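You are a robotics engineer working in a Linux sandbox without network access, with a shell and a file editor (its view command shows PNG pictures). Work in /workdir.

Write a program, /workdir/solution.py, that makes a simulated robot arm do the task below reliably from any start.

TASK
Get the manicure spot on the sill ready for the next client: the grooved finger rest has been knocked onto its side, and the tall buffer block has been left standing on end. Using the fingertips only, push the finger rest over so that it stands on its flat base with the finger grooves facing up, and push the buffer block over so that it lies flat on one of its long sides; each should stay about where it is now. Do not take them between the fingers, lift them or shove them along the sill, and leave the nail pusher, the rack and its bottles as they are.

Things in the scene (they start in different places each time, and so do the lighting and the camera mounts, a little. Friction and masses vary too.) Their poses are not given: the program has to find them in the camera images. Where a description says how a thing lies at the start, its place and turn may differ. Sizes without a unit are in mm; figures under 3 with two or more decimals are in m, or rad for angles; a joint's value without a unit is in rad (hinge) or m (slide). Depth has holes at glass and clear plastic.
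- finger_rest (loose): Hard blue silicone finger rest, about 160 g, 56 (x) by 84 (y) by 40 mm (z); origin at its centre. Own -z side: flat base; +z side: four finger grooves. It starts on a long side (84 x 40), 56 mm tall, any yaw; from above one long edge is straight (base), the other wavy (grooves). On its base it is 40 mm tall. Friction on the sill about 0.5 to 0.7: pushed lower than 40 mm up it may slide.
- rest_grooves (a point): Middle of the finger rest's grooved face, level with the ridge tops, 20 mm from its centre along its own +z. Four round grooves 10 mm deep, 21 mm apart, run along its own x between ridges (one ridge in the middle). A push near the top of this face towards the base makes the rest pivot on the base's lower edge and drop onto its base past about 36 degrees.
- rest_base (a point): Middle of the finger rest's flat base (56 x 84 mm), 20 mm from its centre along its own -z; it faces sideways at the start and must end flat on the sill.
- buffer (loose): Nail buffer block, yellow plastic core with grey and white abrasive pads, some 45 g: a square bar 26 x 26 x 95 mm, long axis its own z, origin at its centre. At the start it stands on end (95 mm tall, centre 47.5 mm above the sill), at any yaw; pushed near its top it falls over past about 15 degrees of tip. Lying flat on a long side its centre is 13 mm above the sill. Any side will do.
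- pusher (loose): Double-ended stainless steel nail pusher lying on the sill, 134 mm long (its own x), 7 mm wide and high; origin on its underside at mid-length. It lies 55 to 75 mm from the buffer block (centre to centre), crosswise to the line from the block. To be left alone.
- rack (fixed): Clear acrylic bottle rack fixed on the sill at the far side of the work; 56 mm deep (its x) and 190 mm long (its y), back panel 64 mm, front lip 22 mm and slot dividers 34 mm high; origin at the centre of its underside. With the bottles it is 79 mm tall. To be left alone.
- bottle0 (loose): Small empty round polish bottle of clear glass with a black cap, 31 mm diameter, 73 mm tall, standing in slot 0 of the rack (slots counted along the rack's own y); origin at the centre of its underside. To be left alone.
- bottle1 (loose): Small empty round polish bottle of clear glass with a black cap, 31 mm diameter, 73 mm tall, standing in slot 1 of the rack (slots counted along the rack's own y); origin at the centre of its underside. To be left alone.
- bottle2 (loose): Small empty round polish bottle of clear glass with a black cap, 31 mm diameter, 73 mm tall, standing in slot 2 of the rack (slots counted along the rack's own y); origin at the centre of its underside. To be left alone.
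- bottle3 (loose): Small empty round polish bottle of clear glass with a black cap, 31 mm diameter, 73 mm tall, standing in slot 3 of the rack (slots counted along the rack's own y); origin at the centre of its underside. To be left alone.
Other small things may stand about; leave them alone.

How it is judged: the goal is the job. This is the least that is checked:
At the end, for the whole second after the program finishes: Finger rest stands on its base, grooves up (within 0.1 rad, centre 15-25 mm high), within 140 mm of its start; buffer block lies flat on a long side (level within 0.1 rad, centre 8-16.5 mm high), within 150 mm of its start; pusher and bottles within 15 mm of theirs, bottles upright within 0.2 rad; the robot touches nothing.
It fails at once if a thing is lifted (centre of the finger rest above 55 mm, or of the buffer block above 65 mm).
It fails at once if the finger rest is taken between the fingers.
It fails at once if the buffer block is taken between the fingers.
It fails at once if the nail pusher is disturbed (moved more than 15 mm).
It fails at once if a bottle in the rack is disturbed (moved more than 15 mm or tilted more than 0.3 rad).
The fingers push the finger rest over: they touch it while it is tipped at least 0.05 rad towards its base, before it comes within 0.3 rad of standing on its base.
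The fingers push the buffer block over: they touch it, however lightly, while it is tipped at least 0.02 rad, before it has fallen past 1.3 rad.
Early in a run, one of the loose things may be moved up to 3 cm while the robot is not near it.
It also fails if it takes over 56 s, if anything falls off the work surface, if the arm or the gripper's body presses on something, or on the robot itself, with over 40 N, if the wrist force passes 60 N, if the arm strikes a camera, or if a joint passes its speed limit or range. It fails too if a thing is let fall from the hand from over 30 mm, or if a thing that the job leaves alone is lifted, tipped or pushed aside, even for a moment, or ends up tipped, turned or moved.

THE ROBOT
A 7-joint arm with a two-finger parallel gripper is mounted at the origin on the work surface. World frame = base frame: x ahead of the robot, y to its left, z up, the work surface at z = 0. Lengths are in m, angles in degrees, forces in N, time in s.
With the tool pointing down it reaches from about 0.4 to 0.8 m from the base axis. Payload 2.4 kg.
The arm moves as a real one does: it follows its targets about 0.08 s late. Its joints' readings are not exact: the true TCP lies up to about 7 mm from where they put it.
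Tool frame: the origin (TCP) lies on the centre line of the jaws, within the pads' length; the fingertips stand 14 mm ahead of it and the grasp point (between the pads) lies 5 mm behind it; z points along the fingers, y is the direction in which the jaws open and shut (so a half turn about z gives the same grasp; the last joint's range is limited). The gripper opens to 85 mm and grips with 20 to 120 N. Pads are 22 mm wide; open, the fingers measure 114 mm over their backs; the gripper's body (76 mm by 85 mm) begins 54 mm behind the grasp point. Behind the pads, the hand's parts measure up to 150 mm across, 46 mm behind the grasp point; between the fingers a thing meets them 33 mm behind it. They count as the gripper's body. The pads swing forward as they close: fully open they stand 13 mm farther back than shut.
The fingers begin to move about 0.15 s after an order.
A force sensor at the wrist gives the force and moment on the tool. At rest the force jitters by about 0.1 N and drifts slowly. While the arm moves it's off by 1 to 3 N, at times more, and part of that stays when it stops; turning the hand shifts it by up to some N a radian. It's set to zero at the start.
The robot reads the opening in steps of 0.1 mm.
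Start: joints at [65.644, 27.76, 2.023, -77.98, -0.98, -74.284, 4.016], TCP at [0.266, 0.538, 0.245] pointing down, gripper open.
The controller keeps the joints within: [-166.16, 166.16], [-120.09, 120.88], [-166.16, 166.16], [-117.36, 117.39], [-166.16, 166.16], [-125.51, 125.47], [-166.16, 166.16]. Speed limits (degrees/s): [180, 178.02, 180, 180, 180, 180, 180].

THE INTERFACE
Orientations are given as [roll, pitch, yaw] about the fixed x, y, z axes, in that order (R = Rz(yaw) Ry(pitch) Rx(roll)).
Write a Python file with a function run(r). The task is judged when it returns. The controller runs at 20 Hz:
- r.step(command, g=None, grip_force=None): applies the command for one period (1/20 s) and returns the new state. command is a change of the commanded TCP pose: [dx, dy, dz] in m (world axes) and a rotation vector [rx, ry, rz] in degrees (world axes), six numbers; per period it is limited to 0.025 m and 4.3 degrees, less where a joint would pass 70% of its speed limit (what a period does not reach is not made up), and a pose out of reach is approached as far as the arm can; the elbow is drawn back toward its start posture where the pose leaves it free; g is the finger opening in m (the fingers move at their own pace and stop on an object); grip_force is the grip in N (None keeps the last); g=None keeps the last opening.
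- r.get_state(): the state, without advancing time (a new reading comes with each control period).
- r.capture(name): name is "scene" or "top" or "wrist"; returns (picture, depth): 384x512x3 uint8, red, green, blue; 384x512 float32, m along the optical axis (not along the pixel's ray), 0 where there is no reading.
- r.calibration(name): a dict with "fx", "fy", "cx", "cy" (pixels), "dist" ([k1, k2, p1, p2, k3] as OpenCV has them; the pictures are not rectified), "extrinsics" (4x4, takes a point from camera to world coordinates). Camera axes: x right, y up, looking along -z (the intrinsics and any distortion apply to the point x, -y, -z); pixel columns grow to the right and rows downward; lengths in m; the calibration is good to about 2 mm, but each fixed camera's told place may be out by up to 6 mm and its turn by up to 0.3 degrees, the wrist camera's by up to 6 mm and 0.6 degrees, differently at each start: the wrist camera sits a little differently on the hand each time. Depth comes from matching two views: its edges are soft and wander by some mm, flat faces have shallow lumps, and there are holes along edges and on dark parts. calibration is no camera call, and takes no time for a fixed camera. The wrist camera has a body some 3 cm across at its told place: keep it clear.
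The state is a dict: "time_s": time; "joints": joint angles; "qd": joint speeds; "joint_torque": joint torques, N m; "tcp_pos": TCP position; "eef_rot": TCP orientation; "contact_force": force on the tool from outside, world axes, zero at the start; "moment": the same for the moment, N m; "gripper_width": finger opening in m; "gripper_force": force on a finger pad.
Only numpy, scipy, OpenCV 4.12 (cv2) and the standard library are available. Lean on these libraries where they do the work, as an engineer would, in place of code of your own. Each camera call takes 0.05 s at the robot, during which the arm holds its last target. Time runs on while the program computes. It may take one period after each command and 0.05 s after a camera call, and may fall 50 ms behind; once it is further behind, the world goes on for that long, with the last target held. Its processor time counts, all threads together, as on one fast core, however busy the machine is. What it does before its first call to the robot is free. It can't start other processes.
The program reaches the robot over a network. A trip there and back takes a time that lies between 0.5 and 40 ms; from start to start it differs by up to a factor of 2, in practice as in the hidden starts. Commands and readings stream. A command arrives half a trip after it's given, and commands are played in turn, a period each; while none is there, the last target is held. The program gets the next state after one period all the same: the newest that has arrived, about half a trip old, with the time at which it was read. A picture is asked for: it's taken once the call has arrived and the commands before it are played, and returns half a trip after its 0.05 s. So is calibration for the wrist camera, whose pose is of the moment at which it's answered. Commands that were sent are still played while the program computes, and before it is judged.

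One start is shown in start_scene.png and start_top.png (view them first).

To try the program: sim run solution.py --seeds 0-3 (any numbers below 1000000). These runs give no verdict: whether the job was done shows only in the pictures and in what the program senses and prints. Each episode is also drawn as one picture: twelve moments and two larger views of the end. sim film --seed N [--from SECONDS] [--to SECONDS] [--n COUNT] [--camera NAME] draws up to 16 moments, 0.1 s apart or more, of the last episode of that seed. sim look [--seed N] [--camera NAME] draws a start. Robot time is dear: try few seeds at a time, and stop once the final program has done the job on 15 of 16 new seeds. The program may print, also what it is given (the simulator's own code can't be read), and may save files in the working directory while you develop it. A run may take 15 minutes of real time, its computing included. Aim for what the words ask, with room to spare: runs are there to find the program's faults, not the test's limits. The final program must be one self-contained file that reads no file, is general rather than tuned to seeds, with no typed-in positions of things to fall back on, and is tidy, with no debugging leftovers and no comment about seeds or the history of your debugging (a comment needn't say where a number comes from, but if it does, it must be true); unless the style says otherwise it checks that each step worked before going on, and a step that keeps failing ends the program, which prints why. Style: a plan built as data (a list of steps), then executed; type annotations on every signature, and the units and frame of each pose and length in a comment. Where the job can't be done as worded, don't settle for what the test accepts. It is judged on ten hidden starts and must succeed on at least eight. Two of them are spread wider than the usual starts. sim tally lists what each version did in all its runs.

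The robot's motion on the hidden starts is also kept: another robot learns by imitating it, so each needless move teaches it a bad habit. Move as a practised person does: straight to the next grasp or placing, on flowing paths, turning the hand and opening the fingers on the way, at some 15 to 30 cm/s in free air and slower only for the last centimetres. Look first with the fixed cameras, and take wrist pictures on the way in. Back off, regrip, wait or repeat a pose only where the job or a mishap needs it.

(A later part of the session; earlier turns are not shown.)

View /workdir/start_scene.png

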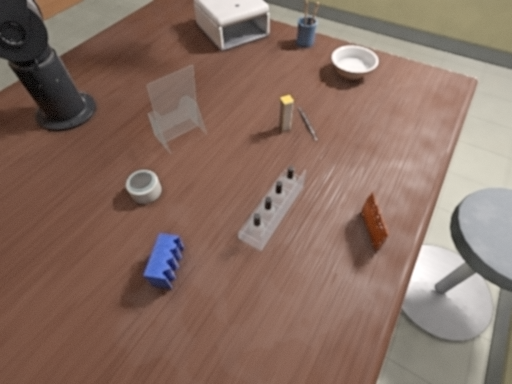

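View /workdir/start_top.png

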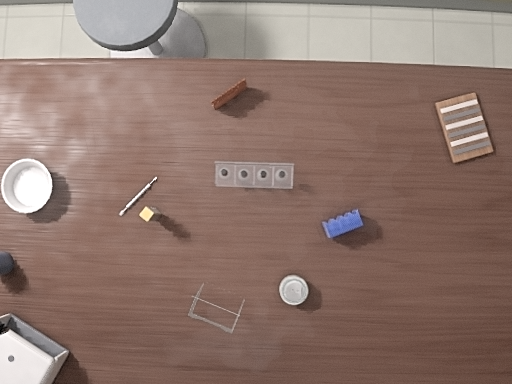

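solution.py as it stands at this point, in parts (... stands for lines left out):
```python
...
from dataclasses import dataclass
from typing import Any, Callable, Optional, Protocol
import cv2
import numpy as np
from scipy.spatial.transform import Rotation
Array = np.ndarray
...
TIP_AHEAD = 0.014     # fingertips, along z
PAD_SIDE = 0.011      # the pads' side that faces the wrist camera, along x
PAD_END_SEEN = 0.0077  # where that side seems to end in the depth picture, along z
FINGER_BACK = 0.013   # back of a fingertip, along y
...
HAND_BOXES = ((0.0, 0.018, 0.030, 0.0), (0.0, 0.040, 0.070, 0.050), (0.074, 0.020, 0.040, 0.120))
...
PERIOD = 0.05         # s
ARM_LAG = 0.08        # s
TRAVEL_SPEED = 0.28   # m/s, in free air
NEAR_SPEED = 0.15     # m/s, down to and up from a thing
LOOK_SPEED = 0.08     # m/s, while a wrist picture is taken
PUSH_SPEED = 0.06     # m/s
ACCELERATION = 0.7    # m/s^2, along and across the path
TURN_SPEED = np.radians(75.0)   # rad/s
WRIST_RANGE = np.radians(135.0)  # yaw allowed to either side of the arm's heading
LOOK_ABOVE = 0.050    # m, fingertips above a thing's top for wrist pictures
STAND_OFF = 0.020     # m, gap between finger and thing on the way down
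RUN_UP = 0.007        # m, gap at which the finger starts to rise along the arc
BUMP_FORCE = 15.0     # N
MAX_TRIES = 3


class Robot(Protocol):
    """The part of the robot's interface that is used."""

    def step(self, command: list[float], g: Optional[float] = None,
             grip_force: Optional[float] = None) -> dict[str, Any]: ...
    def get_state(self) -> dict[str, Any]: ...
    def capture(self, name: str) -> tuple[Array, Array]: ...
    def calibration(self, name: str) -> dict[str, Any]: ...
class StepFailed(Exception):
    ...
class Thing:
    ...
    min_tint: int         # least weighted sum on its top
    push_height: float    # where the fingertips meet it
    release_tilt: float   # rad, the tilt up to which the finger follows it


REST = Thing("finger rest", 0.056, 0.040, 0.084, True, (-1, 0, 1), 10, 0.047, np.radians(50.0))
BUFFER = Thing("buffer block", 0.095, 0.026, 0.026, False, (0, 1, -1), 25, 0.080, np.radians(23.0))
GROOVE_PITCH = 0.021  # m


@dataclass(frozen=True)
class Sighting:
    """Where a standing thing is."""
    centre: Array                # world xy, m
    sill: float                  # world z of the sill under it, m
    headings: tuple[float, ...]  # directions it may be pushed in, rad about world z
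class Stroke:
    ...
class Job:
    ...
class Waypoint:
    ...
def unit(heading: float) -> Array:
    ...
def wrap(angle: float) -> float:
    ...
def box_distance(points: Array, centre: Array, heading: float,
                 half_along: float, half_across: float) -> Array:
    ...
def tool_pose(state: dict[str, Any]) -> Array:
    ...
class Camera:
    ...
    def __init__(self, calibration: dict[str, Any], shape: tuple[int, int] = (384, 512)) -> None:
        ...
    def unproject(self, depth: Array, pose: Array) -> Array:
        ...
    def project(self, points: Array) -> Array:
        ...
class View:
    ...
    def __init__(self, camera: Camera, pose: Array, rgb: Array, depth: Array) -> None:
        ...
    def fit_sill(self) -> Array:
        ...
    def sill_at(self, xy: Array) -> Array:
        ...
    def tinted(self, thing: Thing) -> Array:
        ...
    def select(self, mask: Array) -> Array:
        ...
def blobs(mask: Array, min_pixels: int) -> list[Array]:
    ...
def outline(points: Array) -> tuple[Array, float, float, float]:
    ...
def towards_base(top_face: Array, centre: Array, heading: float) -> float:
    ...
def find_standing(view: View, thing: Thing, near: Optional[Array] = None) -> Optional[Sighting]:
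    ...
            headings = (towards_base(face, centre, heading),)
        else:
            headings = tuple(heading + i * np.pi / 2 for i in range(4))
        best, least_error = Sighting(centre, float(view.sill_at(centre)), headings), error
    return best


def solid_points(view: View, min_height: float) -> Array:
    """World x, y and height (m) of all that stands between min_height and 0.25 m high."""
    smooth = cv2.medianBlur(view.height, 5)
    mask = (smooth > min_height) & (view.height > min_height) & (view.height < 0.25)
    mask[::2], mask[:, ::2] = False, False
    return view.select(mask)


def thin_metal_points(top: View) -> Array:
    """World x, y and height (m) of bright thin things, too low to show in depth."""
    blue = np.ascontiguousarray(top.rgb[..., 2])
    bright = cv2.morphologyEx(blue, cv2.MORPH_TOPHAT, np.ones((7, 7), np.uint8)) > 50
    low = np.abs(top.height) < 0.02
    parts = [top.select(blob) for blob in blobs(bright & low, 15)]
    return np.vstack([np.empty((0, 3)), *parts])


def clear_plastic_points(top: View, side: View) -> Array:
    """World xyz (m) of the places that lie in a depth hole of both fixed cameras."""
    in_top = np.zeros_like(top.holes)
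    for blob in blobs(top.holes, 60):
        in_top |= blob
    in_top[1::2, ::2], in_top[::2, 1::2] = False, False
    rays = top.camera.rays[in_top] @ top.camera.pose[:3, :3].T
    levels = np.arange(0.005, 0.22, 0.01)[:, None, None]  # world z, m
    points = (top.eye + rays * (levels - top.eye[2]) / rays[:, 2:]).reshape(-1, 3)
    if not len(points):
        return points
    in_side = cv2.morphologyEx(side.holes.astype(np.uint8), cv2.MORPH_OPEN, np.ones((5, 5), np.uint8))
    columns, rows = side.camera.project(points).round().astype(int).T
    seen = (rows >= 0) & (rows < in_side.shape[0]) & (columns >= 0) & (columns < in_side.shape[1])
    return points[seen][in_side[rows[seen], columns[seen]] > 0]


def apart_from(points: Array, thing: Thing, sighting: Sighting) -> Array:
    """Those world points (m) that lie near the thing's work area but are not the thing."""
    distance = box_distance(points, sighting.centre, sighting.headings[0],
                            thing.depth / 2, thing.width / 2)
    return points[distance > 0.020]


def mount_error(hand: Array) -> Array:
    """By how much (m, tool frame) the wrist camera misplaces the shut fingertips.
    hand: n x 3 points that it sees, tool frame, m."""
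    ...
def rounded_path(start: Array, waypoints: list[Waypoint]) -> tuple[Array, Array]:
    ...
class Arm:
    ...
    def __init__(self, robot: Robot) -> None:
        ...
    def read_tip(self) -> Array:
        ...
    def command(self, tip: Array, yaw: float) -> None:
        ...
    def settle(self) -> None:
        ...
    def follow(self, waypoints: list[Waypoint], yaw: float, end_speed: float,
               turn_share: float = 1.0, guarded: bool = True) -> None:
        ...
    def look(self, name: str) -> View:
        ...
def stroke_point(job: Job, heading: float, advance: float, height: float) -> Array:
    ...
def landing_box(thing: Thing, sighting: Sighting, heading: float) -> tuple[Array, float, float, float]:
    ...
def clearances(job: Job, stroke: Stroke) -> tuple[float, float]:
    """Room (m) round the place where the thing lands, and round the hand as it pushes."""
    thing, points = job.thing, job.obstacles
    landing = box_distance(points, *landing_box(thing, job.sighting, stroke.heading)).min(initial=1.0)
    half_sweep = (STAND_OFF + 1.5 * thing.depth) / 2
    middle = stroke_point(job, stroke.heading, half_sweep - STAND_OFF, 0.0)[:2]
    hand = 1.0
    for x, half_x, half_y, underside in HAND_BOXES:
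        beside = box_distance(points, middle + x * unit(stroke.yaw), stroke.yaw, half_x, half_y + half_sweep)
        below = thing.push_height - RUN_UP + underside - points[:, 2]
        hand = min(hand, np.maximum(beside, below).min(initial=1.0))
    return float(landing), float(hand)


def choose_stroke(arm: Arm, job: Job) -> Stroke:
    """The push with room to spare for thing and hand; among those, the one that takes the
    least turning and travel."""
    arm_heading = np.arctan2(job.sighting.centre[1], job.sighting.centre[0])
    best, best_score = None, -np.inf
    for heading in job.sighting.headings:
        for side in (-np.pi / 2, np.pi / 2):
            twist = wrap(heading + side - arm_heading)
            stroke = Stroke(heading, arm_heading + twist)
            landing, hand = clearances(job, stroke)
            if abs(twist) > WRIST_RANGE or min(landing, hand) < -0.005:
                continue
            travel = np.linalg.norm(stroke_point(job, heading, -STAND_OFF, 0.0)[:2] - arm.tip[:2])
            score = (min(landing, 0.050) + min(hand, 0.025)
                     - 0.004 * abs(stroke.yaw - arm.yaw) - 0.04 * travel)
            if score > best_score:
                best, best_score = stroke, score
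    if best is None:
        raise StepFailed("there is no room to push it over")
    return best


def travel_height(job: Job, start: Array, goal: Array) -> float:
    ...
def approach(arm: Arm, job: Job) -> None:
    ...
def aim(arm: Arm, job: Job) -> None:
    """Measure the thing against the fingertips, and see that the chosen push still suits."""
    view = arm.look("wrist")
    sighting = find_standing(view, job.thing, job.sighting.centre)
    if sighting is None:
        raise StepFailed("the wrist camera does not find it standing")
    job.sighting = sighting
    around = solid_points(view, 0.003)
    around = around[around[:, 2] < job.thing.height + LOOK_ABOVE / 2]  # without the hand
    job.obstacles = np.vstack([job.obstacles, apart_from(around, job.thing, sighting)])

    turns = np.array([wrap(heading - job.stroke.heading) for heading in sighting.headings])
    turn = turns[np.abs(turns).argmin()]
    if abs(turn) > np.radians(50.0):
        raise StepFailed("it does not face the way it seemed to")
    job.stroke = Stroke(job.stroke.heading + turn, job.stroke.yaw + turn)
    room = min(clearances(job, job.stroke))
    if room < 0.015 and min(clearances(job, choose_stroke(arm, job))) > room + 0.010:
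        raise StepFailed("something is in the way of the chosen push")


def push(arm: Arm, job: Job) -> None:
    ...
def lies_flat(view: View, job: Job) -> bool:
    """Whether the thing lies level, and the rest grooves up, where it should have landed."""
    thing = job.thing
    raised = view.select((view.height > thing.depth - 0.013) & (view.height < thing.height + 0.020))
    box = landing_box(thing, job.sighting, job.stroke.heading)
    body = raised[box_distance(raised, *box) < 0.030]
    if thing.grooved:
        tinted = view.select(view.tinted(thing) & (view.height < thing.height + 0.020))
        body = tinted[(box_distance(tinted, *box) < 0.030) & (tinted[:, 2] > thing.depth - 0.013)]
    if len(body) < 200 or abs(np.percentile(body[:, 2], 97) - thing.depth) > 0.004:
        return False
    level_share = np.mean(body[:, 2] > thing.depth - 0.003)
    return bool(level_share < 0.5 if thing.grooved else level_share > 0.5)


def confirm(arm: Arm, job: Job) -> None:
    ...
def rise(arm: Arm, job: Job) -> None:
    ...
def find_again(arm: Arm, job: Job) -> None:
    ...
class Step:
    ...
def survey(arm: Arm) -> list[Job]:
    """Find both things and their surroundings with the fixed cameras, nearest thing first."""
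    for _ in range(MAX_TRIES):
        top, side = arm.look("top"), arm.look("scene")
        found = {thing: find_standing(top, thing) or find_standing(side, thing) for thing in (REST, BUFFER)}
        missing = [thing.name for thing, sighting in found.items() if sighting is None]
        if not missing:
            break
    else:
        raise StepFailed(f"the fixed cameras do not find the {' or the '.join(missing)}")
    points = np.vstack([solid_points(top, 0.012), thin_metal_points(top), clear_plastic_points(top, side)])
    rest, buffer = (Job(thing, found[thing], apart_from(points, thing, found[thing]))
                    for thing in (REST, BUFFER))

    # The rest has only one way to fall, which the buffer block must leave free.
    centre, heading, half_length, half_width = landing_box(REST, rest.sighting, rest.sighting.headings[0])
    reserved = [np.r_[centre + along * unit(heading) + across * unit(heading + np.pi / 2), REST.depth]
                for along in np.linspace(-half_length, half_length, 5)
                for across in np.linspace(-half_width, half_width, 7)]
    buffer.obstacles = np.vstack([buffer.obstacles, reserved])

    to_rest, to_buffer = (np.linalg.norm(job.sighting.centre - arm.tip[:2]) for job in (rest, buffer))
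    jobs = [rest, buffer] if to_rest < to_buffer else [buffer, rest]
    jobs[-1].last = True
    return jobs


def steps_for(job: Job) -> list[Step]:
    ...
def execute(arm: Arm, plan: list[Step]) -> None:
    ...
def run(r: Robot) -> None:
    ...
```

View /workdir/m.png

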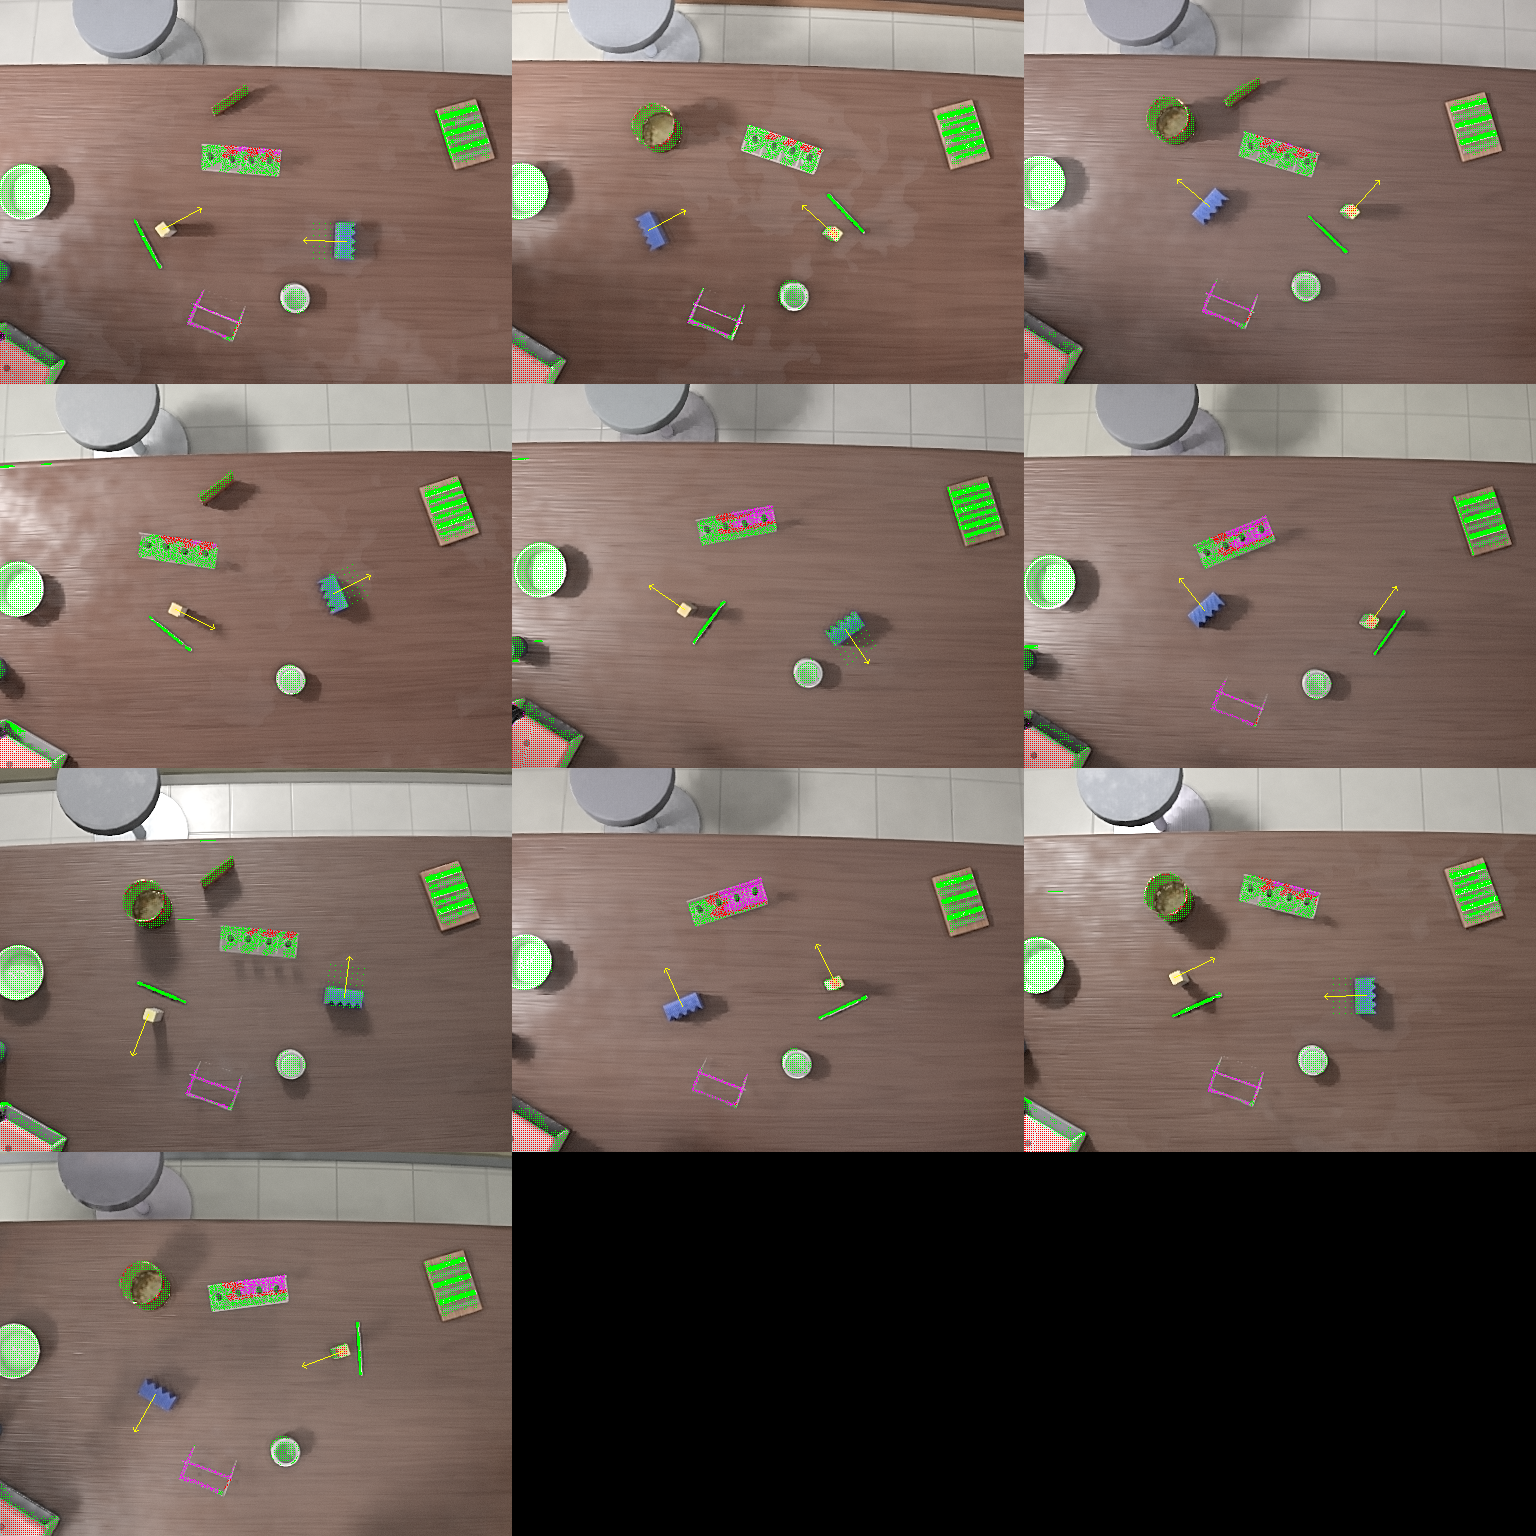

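```bash
cd /workdir; python3 - <<'E'
s=open('solution.py').read()
def rep(a,b):
    global s
    assert s.count(a)==1,a
    s=s.replace(a,b)
a=s.index('def solid_points');b=s.index('def thin_metal_points')
s=s[:a]+'''def solid_points(view: View, min_height: float, max_height: float) -> Array:
    """World x, y and height (m) of what stands between two heights (m)."""
    mask = (np.minimum(cv2.medianBlur(view.height, 5), view.height) > min_height) & (view.height < max_height)
    mask[::2], mask[:, ::2] = False, False
    return view.select(mask)


def low_points(wrist: View) -> Array:
    """World x, y and height (m) of low things, without the blurred edges of tall ones."""
    tallest_near = cv2.dilate(wrist.height, np.ones((15, 15), np.uint8))
    mask = (cv2.medianBlur(wrist.height, 3) > 0.0035) & (tallest_near < 0.015)
    return wrist.select(mask)


'''+s[b:]
a=s.index('def clear_plastic_points');b=s.index('def apart_from')
s=s[:a]+'''def clear_plastic_points(top: View, side: View) -> Array:
    """World xyz (m) of the places that lie in a depth hole of both fixed cameras. Two views
    overstate heights, so the rack is cut off at its known one."""
    columns_above = [np.empty((0, 3))]
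    for blob in blobs(top.holes, 60):
        rays = top.camera.rays[blob] @ top.camera.pose[:3, :3].T
        levels = np.arange(0.005, 0.22, 0.01)[:, None, None]  # world z, m
        layers = top.eye + rays * (levels - top.eye[2]) / rays[:, 2:]
        _, short, long, _ = outline(layers[3])
        is_rack = abs(short - RACK_SIZE[0]) < 0.020 and abs(long - RACK_SIZE[1]) < 0.025
        kept = layers[levels.ravel() < RACK_SIZE[2]] if is_rack else layers
        columns_above.append(kept[:, ::3].reshape(-1, 3))
    points = np.vstack(columns_above)
    if not len(points):
        return points
    in_side = cv2.morphologyEx(side.holes.astype(np.uint8), cv2.MORPH_OPEN, np.ones((5, 5), np.uint8))
    columns, rows = side.camera.project(points).round().astype(int).T
    seen = (rows >= 0) & (rows < in_side.shape[0]) & (columns >= 0) & (columns < in_side.shape[1])
    return points[seen][in_side[rows[seen], columns[seen]] > 0]


'''+s[b:]
rep('GROOVE_PITCH = 0.021  # m\n','GROOVE_PITCH = 0.021  # m\nRACK_SIZE = (0.056, 0.190, 0.079)  # m: depth, length, height with the bottles\n')
rep('that lie near the thing\'s work area but are not the thing','that are not part of the standing thing')
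rep('''    around = solid_points(view, 0.003)
    around = around[around[:, 2] < job.thing.height + LOOK_ABOVE / 2]  # without the hand
    job.obstacles = np.vstack([job.obstacles, apart_from(around, job.thing, sighting)])
''','''    job.obstacles = np.vstack([job.obstacles, low_points(view)])
''')
rep('''    points = np.vstack([solid_points(top, 0.012), thin_metal_points(top), clear_plastic_points(top, side)])
''','''    points = np.vstack([solid_points(top, 0.012, arm.tip[2] - 0.030),  # all below the hand
                        thin_metal_points(top), clear_plastic_points(top, side)])
''')
rep('''    thing, points = job.thing, job.obstacles
''','''    thing = job.thing
    points = job.obstacles[np.abs(job.obstacles[:, :2] - job.sighting.centre).max(axis=1) < 0.20]
''')
rep('min(landing, hand) < -0.005','min(landing, hand) < -MAP_ERROR')
rep('min(landing, 0.050)','min(landing, 0.060)')
rep('BUMP_FORCE =','MAP_ERROR = 0.012     # m, by which the fixed cameras may misplace an obstacle\nBUMP_FORCE =')
rep('np.radians(135.0)','np.radians(120.0)')
open('solution.py','w').write(s)
E
OMP_NUM_THREADS=1 OPENBLAS_NUM_THREADS=1 python3 off.py 'data/[eg]_*' | grep -v wrist | cut -c1-110
cat > dbg_tail.py <<'E'

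import pickle, time as _time
_run=run; _aim=aim; _lies=lies_flat
class Rec:
    def __init__(s,r): s.r=r; s.d={'caps':[],'steps':[],'state':r.get_state()}; s.cal={}
    def get_state(s): return s.r.get_state()
    def calibration(s,n): s.cal[n]=s.r.calibration(n); return s.cal[n]
    def capture(s,n):
        p=s.r.capture(n); s.d['caps'].append((n,p,s.d['steps'][-1][1] if s.d['steps'] else s.d['state']))
        s.d.setdefault(n,(p,s.cal[n])); return p
    def step(s,c,**k):
        st=s.r.step(c,**k); s.d['steps'].append((c,st)); return st
def aim(arm,job):
    c=job.sighting.centre; h=job.stroke.heading
    _aim(arm,job)
    print('aim %s t=%.2f at %s shift %s turn %.1f sill %.4f room %s'%(job.thing.name,arm.state['time_s'],c.round(3),((job.sighting.centre-c)*1e3).round(0),np.degrees(job.stroke.heading-h),job.sighting.sill,np.round(clearances(job,job.stroke),3)))
def lies_flat(view,job):
    ok=_lies(view,job); t=job.thing; box=landing_box(t,job.sighting,job.stroke.heading)
    P=view.select((view.height>t.depth-.013)&(view.height<t.depth+.01)&(view.tinted(t)|(not t.grooved))); P=P[box_distance(P,*box)<.03]
    if len(P)>50:
        c,s,l,h=outline(P); d=c-box[0]; H=job.stroke.heading
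        print('   ok',ok,'slide %.0f side %.0f size %.0f %.0f skew %.1f top %.4f share %.2f n %d'%(1e3*d@unit(H),1e3*d@unit(H+np.pi/2),s*1e3,l*1e3,(np.degrees(h-H)+45)%90-45,np.percentile(P[:,2],97),np.mean(P[:,2]>t.depth-.003),len(P)))
    else: print('   ok',ok,'nothing')
    return ok
def run(r):
    R=Rec(r)
    try: _run(R)
    finally:
        fn='data/r_%d.pkl'%_time.time_ns(); pickle.dump(R.d,open(fn,'wb')); print(fn)
E
cat solution.py dbg_tail.py > dbg.py; sim run dbg.py --seeds 1-3
```

```text
06248 buffer block [0.536 0.215] head -60 yaw 30 [0.075 0.062] th 0.191 7716 t 0.05 0.05 0.009 scene (array([0
06248 finger rest [ 0.521 -0.211] head 91 yaw 1 [0.079 0.075] th 0.128 7564 t -0.08 0.05 0.001 scene (array([ 
80587 finger rest [0.535 0.256] head -61 yaw 29 [0.122 0.08 ] th 0.139 7027 t 0.04 0.05 0.001 scene (array([0.
80587 buffer block [ 0.537 -0.18 ] head 49 yaw -41 [0.052 0.063] th 0.090 7169 t -0.08 0.05 0.006 scene (array
80495 finger rest [0.574 0.148] head 52 yaw -38 [0.093 0.064] th 0.143 7319 t 0.04 0.04 0.002 scene (array([0.
80495 buffer block [ 0.57  -0.189] head -131 yaw -41 [0.057 0.043] th 0.093 7470 t -0.07 0.04 0.008 scene (arr
87791 buffer block [0.568 0.177] head -118 yaw -28 [0.051 0.062] th 0.170 5618 t 0.04 0.05 0.009 scene (array(
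87791 finger rest [ 0.596 -0.198] head -66 yaw 24 [0.196 0.086] th 0.128 5469 t -0.08 0.05 0.001 scene (array(
38746 buffer block [0.532 0.199] head 58 yaw -32 [0.064 0.059] th 0.184 6522 t 0.04 0.04 0.006 scene (array([0
38746 finger rest [ 0.494 -0.182] head -145 yaw -55 [0.065 0.067] th 0.132 6371 t 0.04 0.04 0.001 scene (array
16329 finger rest [0.554 0.18 ] head 40 yaw 130 [0.027 0.035] th 0.155 7896 t 0.04 0.04 0.003 scene (array([0.
16329 buffer block [ 0.532 -0.214] head 55 yaw -35 [0.075 0.062] th 0.091 8023 t 0.04 0.04 0.004 scene (array(
48434 buffer block [0.507 0.248] head 158 yaw 68 [0.064 0.063] th 0.163 7048 t 0.04 0.04 0.007 scene (array([0
48434 finger rest [ 0.539 -0.216] head -9 yaw 81 [0.088 0.057] th 0.129 6893 t 0.04 0.04 0.002 scene (array([ 
75151 finger rest [0.525 0.187] head 24 yaw 114 [0.165 0.022] th 0.140 7285 t 0.04 0.04 0.002 scene (array([0.
75151 buffer block [ 0.586 -0.175] head -63 yaw 27 [0.053 0.062] th 0.090 7427 t 0.04 0.04 0.004 scene (array(
24227 buffer block [0.585 0.228] head -65 yaw 25 [0.057 0.062] th 0.142 7678 t 0.04 0.04 0.004 scene (array([0
24227 finger rest [ 0.536 -0.22 ] head 89 yaw -1 [0.091 0.086] th 0.129 7540 t 0.04 0.04 0.001 scene (array([ 
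05794 finger rest [0.515 0.216] head 151 yaw 61 [0.097 0.096] th 0.138 8046 t 0.04 0.04 0.003 scene (array([0.
05794 buffer block [ 0.623 -0.222] head 111 yaw 21 [0.065 0.062] th 0.092 8190 t 0.04 0.04 0.007 scene (array(
seed 1: ran (10.53 s, 0.17 s of it while the program computed)
  peaks (forces smoothed over 0.04 s; joint_speed as a share of its limit): {'wrist_N': 1.38, 'joint_speed': 0.22}
  printed:
    aim buffer block t=2.27 at [0.507 0.247] shift [ 0. -4.] turn 4.5 sill 0.0000 room [0.061 0.062]
       ok True slide 1 side 1 size 30 99 skew -0.1 top 0.0269 share 0.86 n 3481
    aim finger rest t=6.62 at [ 0.537 -0.217] shift [ 30. -13.] turn 2.1 sill -0.0000 room [0.094 0.078]
       ok True slide 0 side -2 size 58 91 skew 0.4 top 0.0400 share 0.36 n 8692
    Done: the finger rest stands on its base and the buffer block lies flat.
    data/r_1799216057716224136.pkl
seed 2: ran (10.42 s, 0.05 s of it while the program computed)
  peaks (forces smoothed over 0.04 s; joint_speed as a share of its limit): {'wrist_N': 1.13, 'joint_speed': 0.42}
  printed:
    aim finger rest t=2.31 at [0.525 0.186] shift [ 7. 14.] turn -0.2 sill -0.0012 room [0.113 0.034]
       ok True slide -1 side -2 size 59 92 skew -0.1 top 0.0403 share 0.38 n 8816
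    aim buffer block t=6.77 at [ 0.586 -0.175] shift [-3.  3.] turn 2.3 sill -0.0021 room [0.051 0.062]
       ok True slide -1 side -2 size 30 99 skew -1.0 top 0.0270 share 0.86 n 3341
    Done: the finger rest stands on its base and the buffer block lies flat.
    data/r_1799216058438367339.pkl
seed 3: ran (10.37 s, 0.11 s of it while the program computed)
  peaks (forces smoothed over 0.04 s; joint_speed as a share of its limit): {'wrist_N': 1.29, 'joint_speed': 0.24}
  printed:
    aim buffer block t=2.42 at [0.532 0.2  ] shift [-3. 11.] turn 3.0 sill -0.0009 room [0.066 0.064]
       ok True slide 0 side 15 size 56 98 skew 0.5 top 0.0270 share 0.86 n 3553
    aim finger rest t=6.47 at [ 0.495 -0.182] shift [22.  1.] turn -0.6 sill -0.0012 room [0.08  0.082]
       ok True slide 1 side -2 size 59 91 skew -0.3 top 0.0402 share 0.37 n 8889
    Done: the finger rest stands on its base and the buffer block lies flat.
    data/r_1799216057321034824.pkl
seed 1 drawn, picture: /workdir/pics/film_15_1.png
seed 2 drawn, picture: /workdir/pics/film_15_2.png
seed 3 drawn, picture: /workdir/pics/film_15_3.png
3 run
```

View /workdir/pics/film_15_3.png

```bash
cd /workdir; sim film --seed 2 --from 2.9 --to 4.7 --n 16 --camera wrist
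cat > plot.py <<'E'
import pickle,sys,cv2,numpy as np
rows=[]
for f in sys.argv[1:]:
    d=pickle.load(open(f,'rb'));t=np.array([s['time_s'] for c,s in d['steps']]);p=np.array([s['tcp_pos'] for c,s in d['steps']]);F=np.array([s['contact_force'] for c,s in d['steps']]);C=np.array([c for c,s in d['steps']])
    k=np.r_[True,np.diff(t)>0];v=np.linalg.norm(np.diff(p[k],axis=0),axis=1)/np.diff(t[k])
    im=np.full((300,1500,3),255,np.uint8)
    def pl(x,y,c): cv2.polylines(im,[np.c_[x,y].astype(np.int32)],False,c,1,cv2.LINE_AA)
    for g in(.1,.2,.3): pl([0,1100],[290-g*900]*2,(220,220,220))
    pl(t[k][1:]*90,290-v*900,(255,0,0));pl(t*90,290-p[:,2]*900,(0,150,0));pl(t*90,290-np.linalg.norm(F,axis=1)*40,(0,0,255));pl(t*90,290-abs(C[:,5])*30,(200,0,200))
    pl(1500-(p[:,1]+.3)*450,290-p[:,2]*450,(0,0,0));pl(1500-(p[:,1]+.3)*450,340-p[:,0]*450,(0,0,200))
    rows.append(im)
    w=[c[1][0][...,::-1] for c in d['caps'] if c[0]=='wrist'][:4]
    rows.append(cv2.resize(np.hstack(w),(1500,281)))
cv2.imwrite('m.png',np.vstack(rows))
E
python3 plot.py data/r_*
```

View /workdir/m.png

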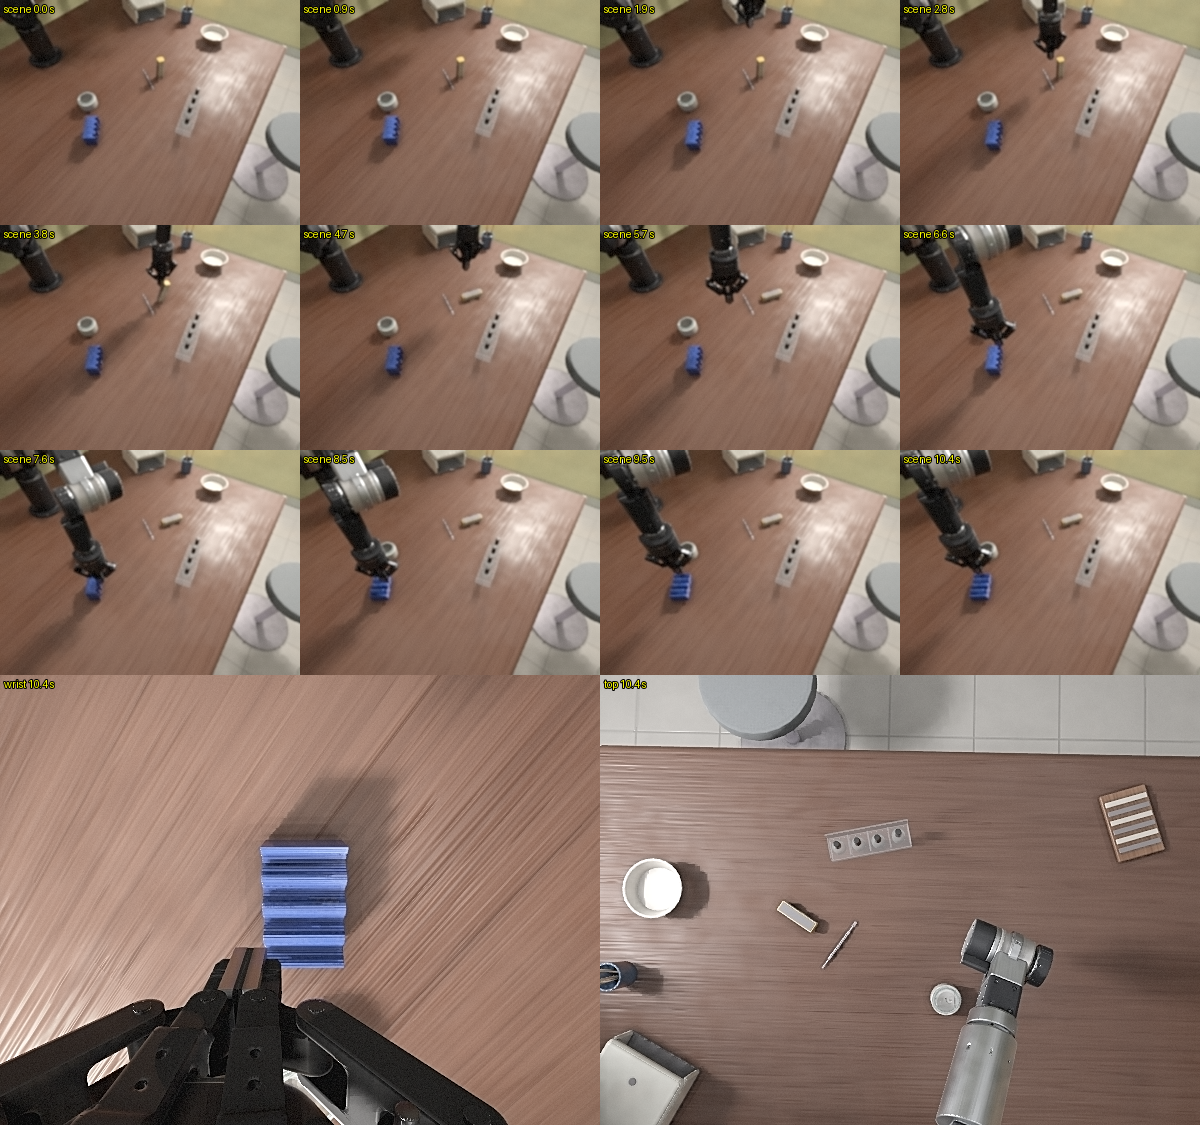

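```text
picture: /workdir/pics/part_0_2.png
```

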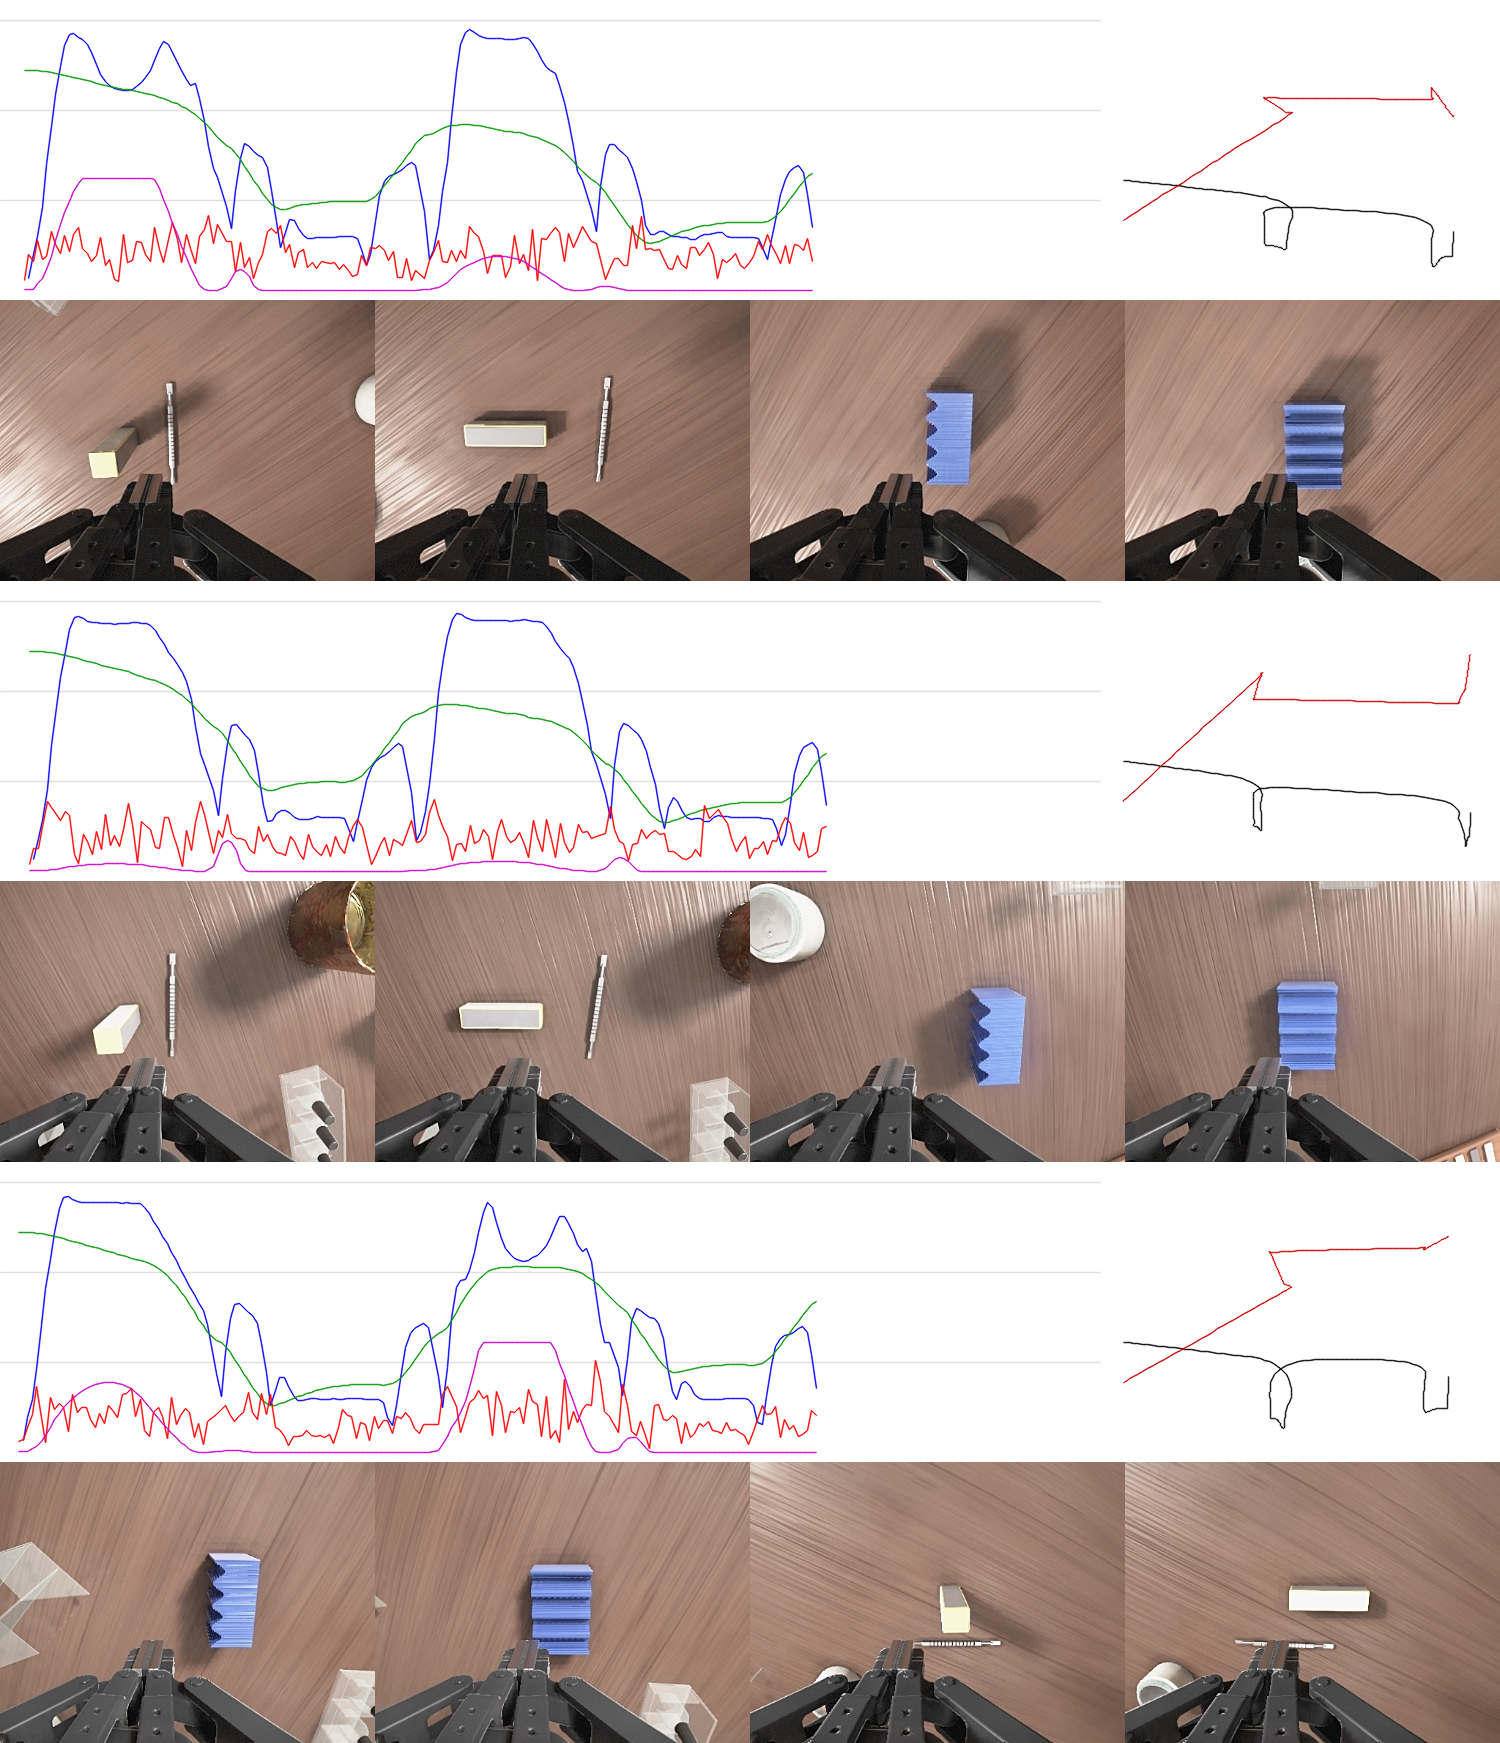

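View /workdir/pics/part_0_2.png

```bash
cd /workdir; cat > marg.py <<'E'
import pickle,glob,sys,numpy as np,solution as S
class Fake:
    def __init__(s,d): s.d=d
    def get_state(s): return s.d['state']
    def calibration(s,n): return s.d[n][1]
    def capture(s,n): return s.d[n][0]
def stat(v,t,g):
    near=(S.box_distance(v.points.reshape(-1,3),g.centre,g.headings[0],t.depth/2,t.width/2).reshape(384,512)<-.002)&(abs(v.height-t.height)<.006)
    tint=v.rgb[near].astype(int)@t.tint
    band=.003+.007*(v.eye[2]-t.height)
    f=v.select(max(S.blobs(v.tinted(t)&(abs(v.height-t.height)<band)&(np.linalg.norm(v.points[...,:2]-g.centre,axis=-1)<.06),25),key=np.sum));c,s,l,h=S.outline(f)
    o='tint %s size %.0fx%.0f n%d'%(np.percentile(tint,[10,50]).astype(int),s*1e3,l*1e3,len(f))
    if t.grooved:
        al=(f[:,:2]-c)@S.unit(h);r=np.exp(2j*np.pi*((f[:,:2]-c)@S.unit(h+np.pi/2))/.021);a,b=abs(r[al>.005].sum()),abs(r[al<-.005].sum());o+=' ripple %.2f'%(min(a,b)/max(a,b))
    return o
for f in sorted(glob.glob(sys.argv[1])):
    d=pickle.load(open(f,'rb'));arm=S.Arm(Fake(d));jobs=S.survey(arm);top=arm.look('top')
    W=[c for c in d.get('caps',[]) if c[0]=='wrist']
    for i,j in enumerate(jobs):
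        o=f[-9:-4]+' '+j.thing.name[:6]+' top '+stat(top,j.thing,j.sighting)
        if len(W)==4:
            arm.state=W[2*i][2];d['wrist']=(W[2*i][1],d['wrist'][1]);v=arm.look('wrist');g=S.find_standing(v,j.thing,j.sighting.centre)
            de=W[2*i][1][1]
            o+=' | wrist '+stat(v,j.thing,g)+' mount %s'%(S.mount_error(arm.cameras['wrist'].unproject(de,arm.mount)[(de>0)&(de<.18)])*1e3).round(1)
        print(o)
E
python3 marg.py 'data/*.pkl'
```

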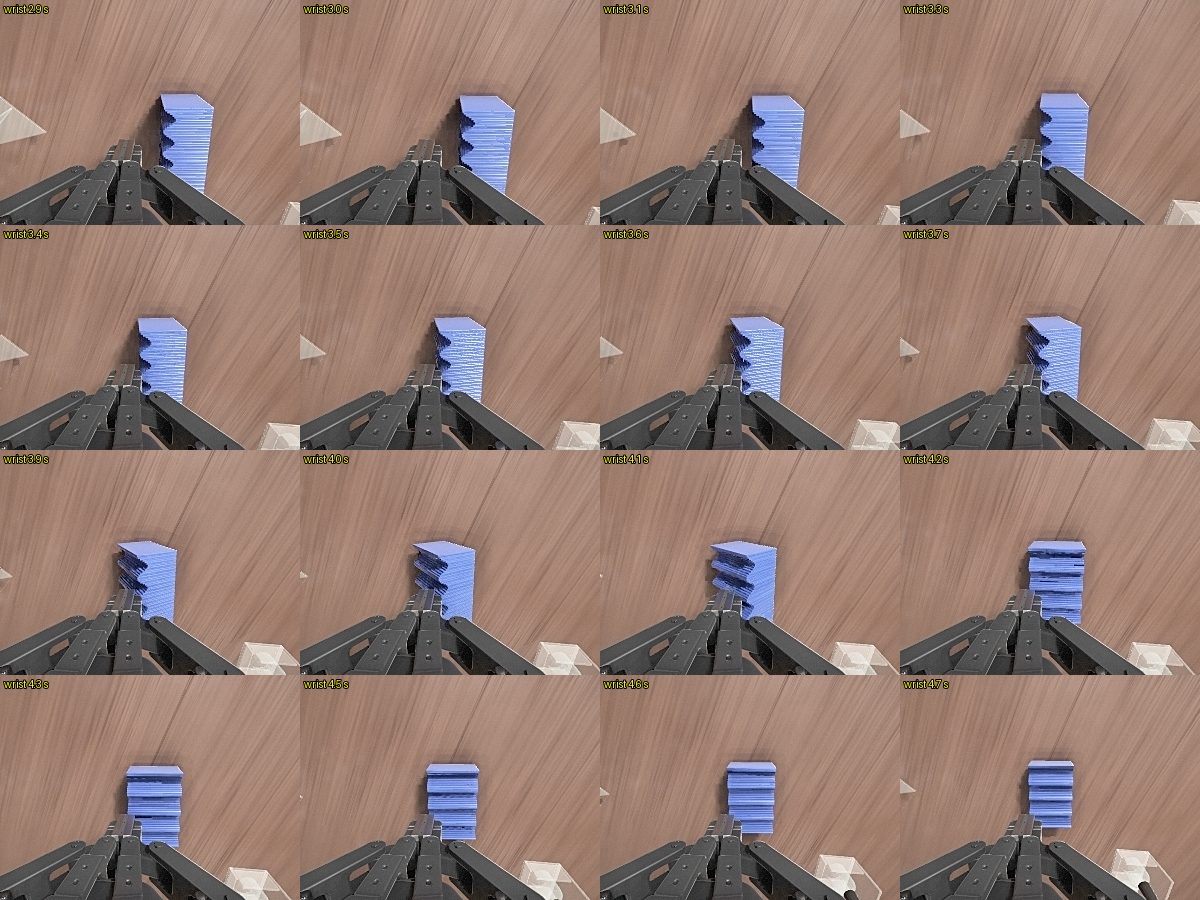

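```text
06248 buffer top tint [40 57] size 22x22 n83
06248 finger top tint [ 88 107] size 41x78 n475 ripple 0.92
80587 finger top tint [72 90] size 37x81 n433 ripple 0.80
80587 buffer top tint [42 60] size 21x24 n90
80495 finger top tint [73 94] size 39x87 n469 ripple 0.07
80495 buffer top tint [37 59] size 22x24 n96
87791 buffer top tint [37 54] size 21x23 n86
87791 finger top tint [72 89] size 39x83 n464 ripple 0.38
38746 buffer top tint [38 53] size 23x23 n92
38746 finger top tint [64 83] size 40x83 n493 ripple 0.41
16329 finger top tint [66 90] size 38x85 n438 ripple 0.14
16329 buffer top tint [34 50] size 21x25 n89
48434 buffer top tint [49 60] size 19x24 n77
48434 finger top tint [74 93] size 37x87 n452 ripple 0.19
75151 finger top tint [73 91] size 37x87 n463 ripple 0.36
75151 buffer top tint [35 53] size 21x22 n81
24227 buffer top tint [45 58] size 22x24 n102
24227 finger top tint [ 82 102] size 39x82 n465 ripple 0.43
05794 finger top tint [62 78] size 36x84 n449 ripple 0.11
05794 buffer top tint [38 51] size 22x23 n92
34824 buffer top tint [40 54] size 23x24 n87 | wrist tint [32 35] size 26x26 n1203 mount [ 0.4  0.4 -3. ]
34824 finger top tint [65 83] size 39x83 n478 ripple 0.51 | wrist tint [79 91] size 40x86 n6604 ripple 0.12 mount [ 0.4  0.5 -2.6]
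24136 buffer top tint [51 60] size 20x24 n84 | wrist tint [25 27] size 23x23 n849 mount [-2.1 -3.7 -1.6]
24136 finger top tint [69 93] size 38x85 n472 ripple 0.05 | wrist tint [89 96] size 41x86 n6224 ripple 0.10 mount [-2.2 -3.6 -1.5]
67339 finger top tint [75 91] size 35x88 n450 ripple 0.05 | wrist tint [73 91] size 42x87 n6368 ripple 0.08 mount [-4.5  0.9  0.8]
67339 buffer top tint [35 53] size 21x21 n82 | wrist tint [30 32] size 23x26 n1108 mount [-4.5  0.9  0.6]
```

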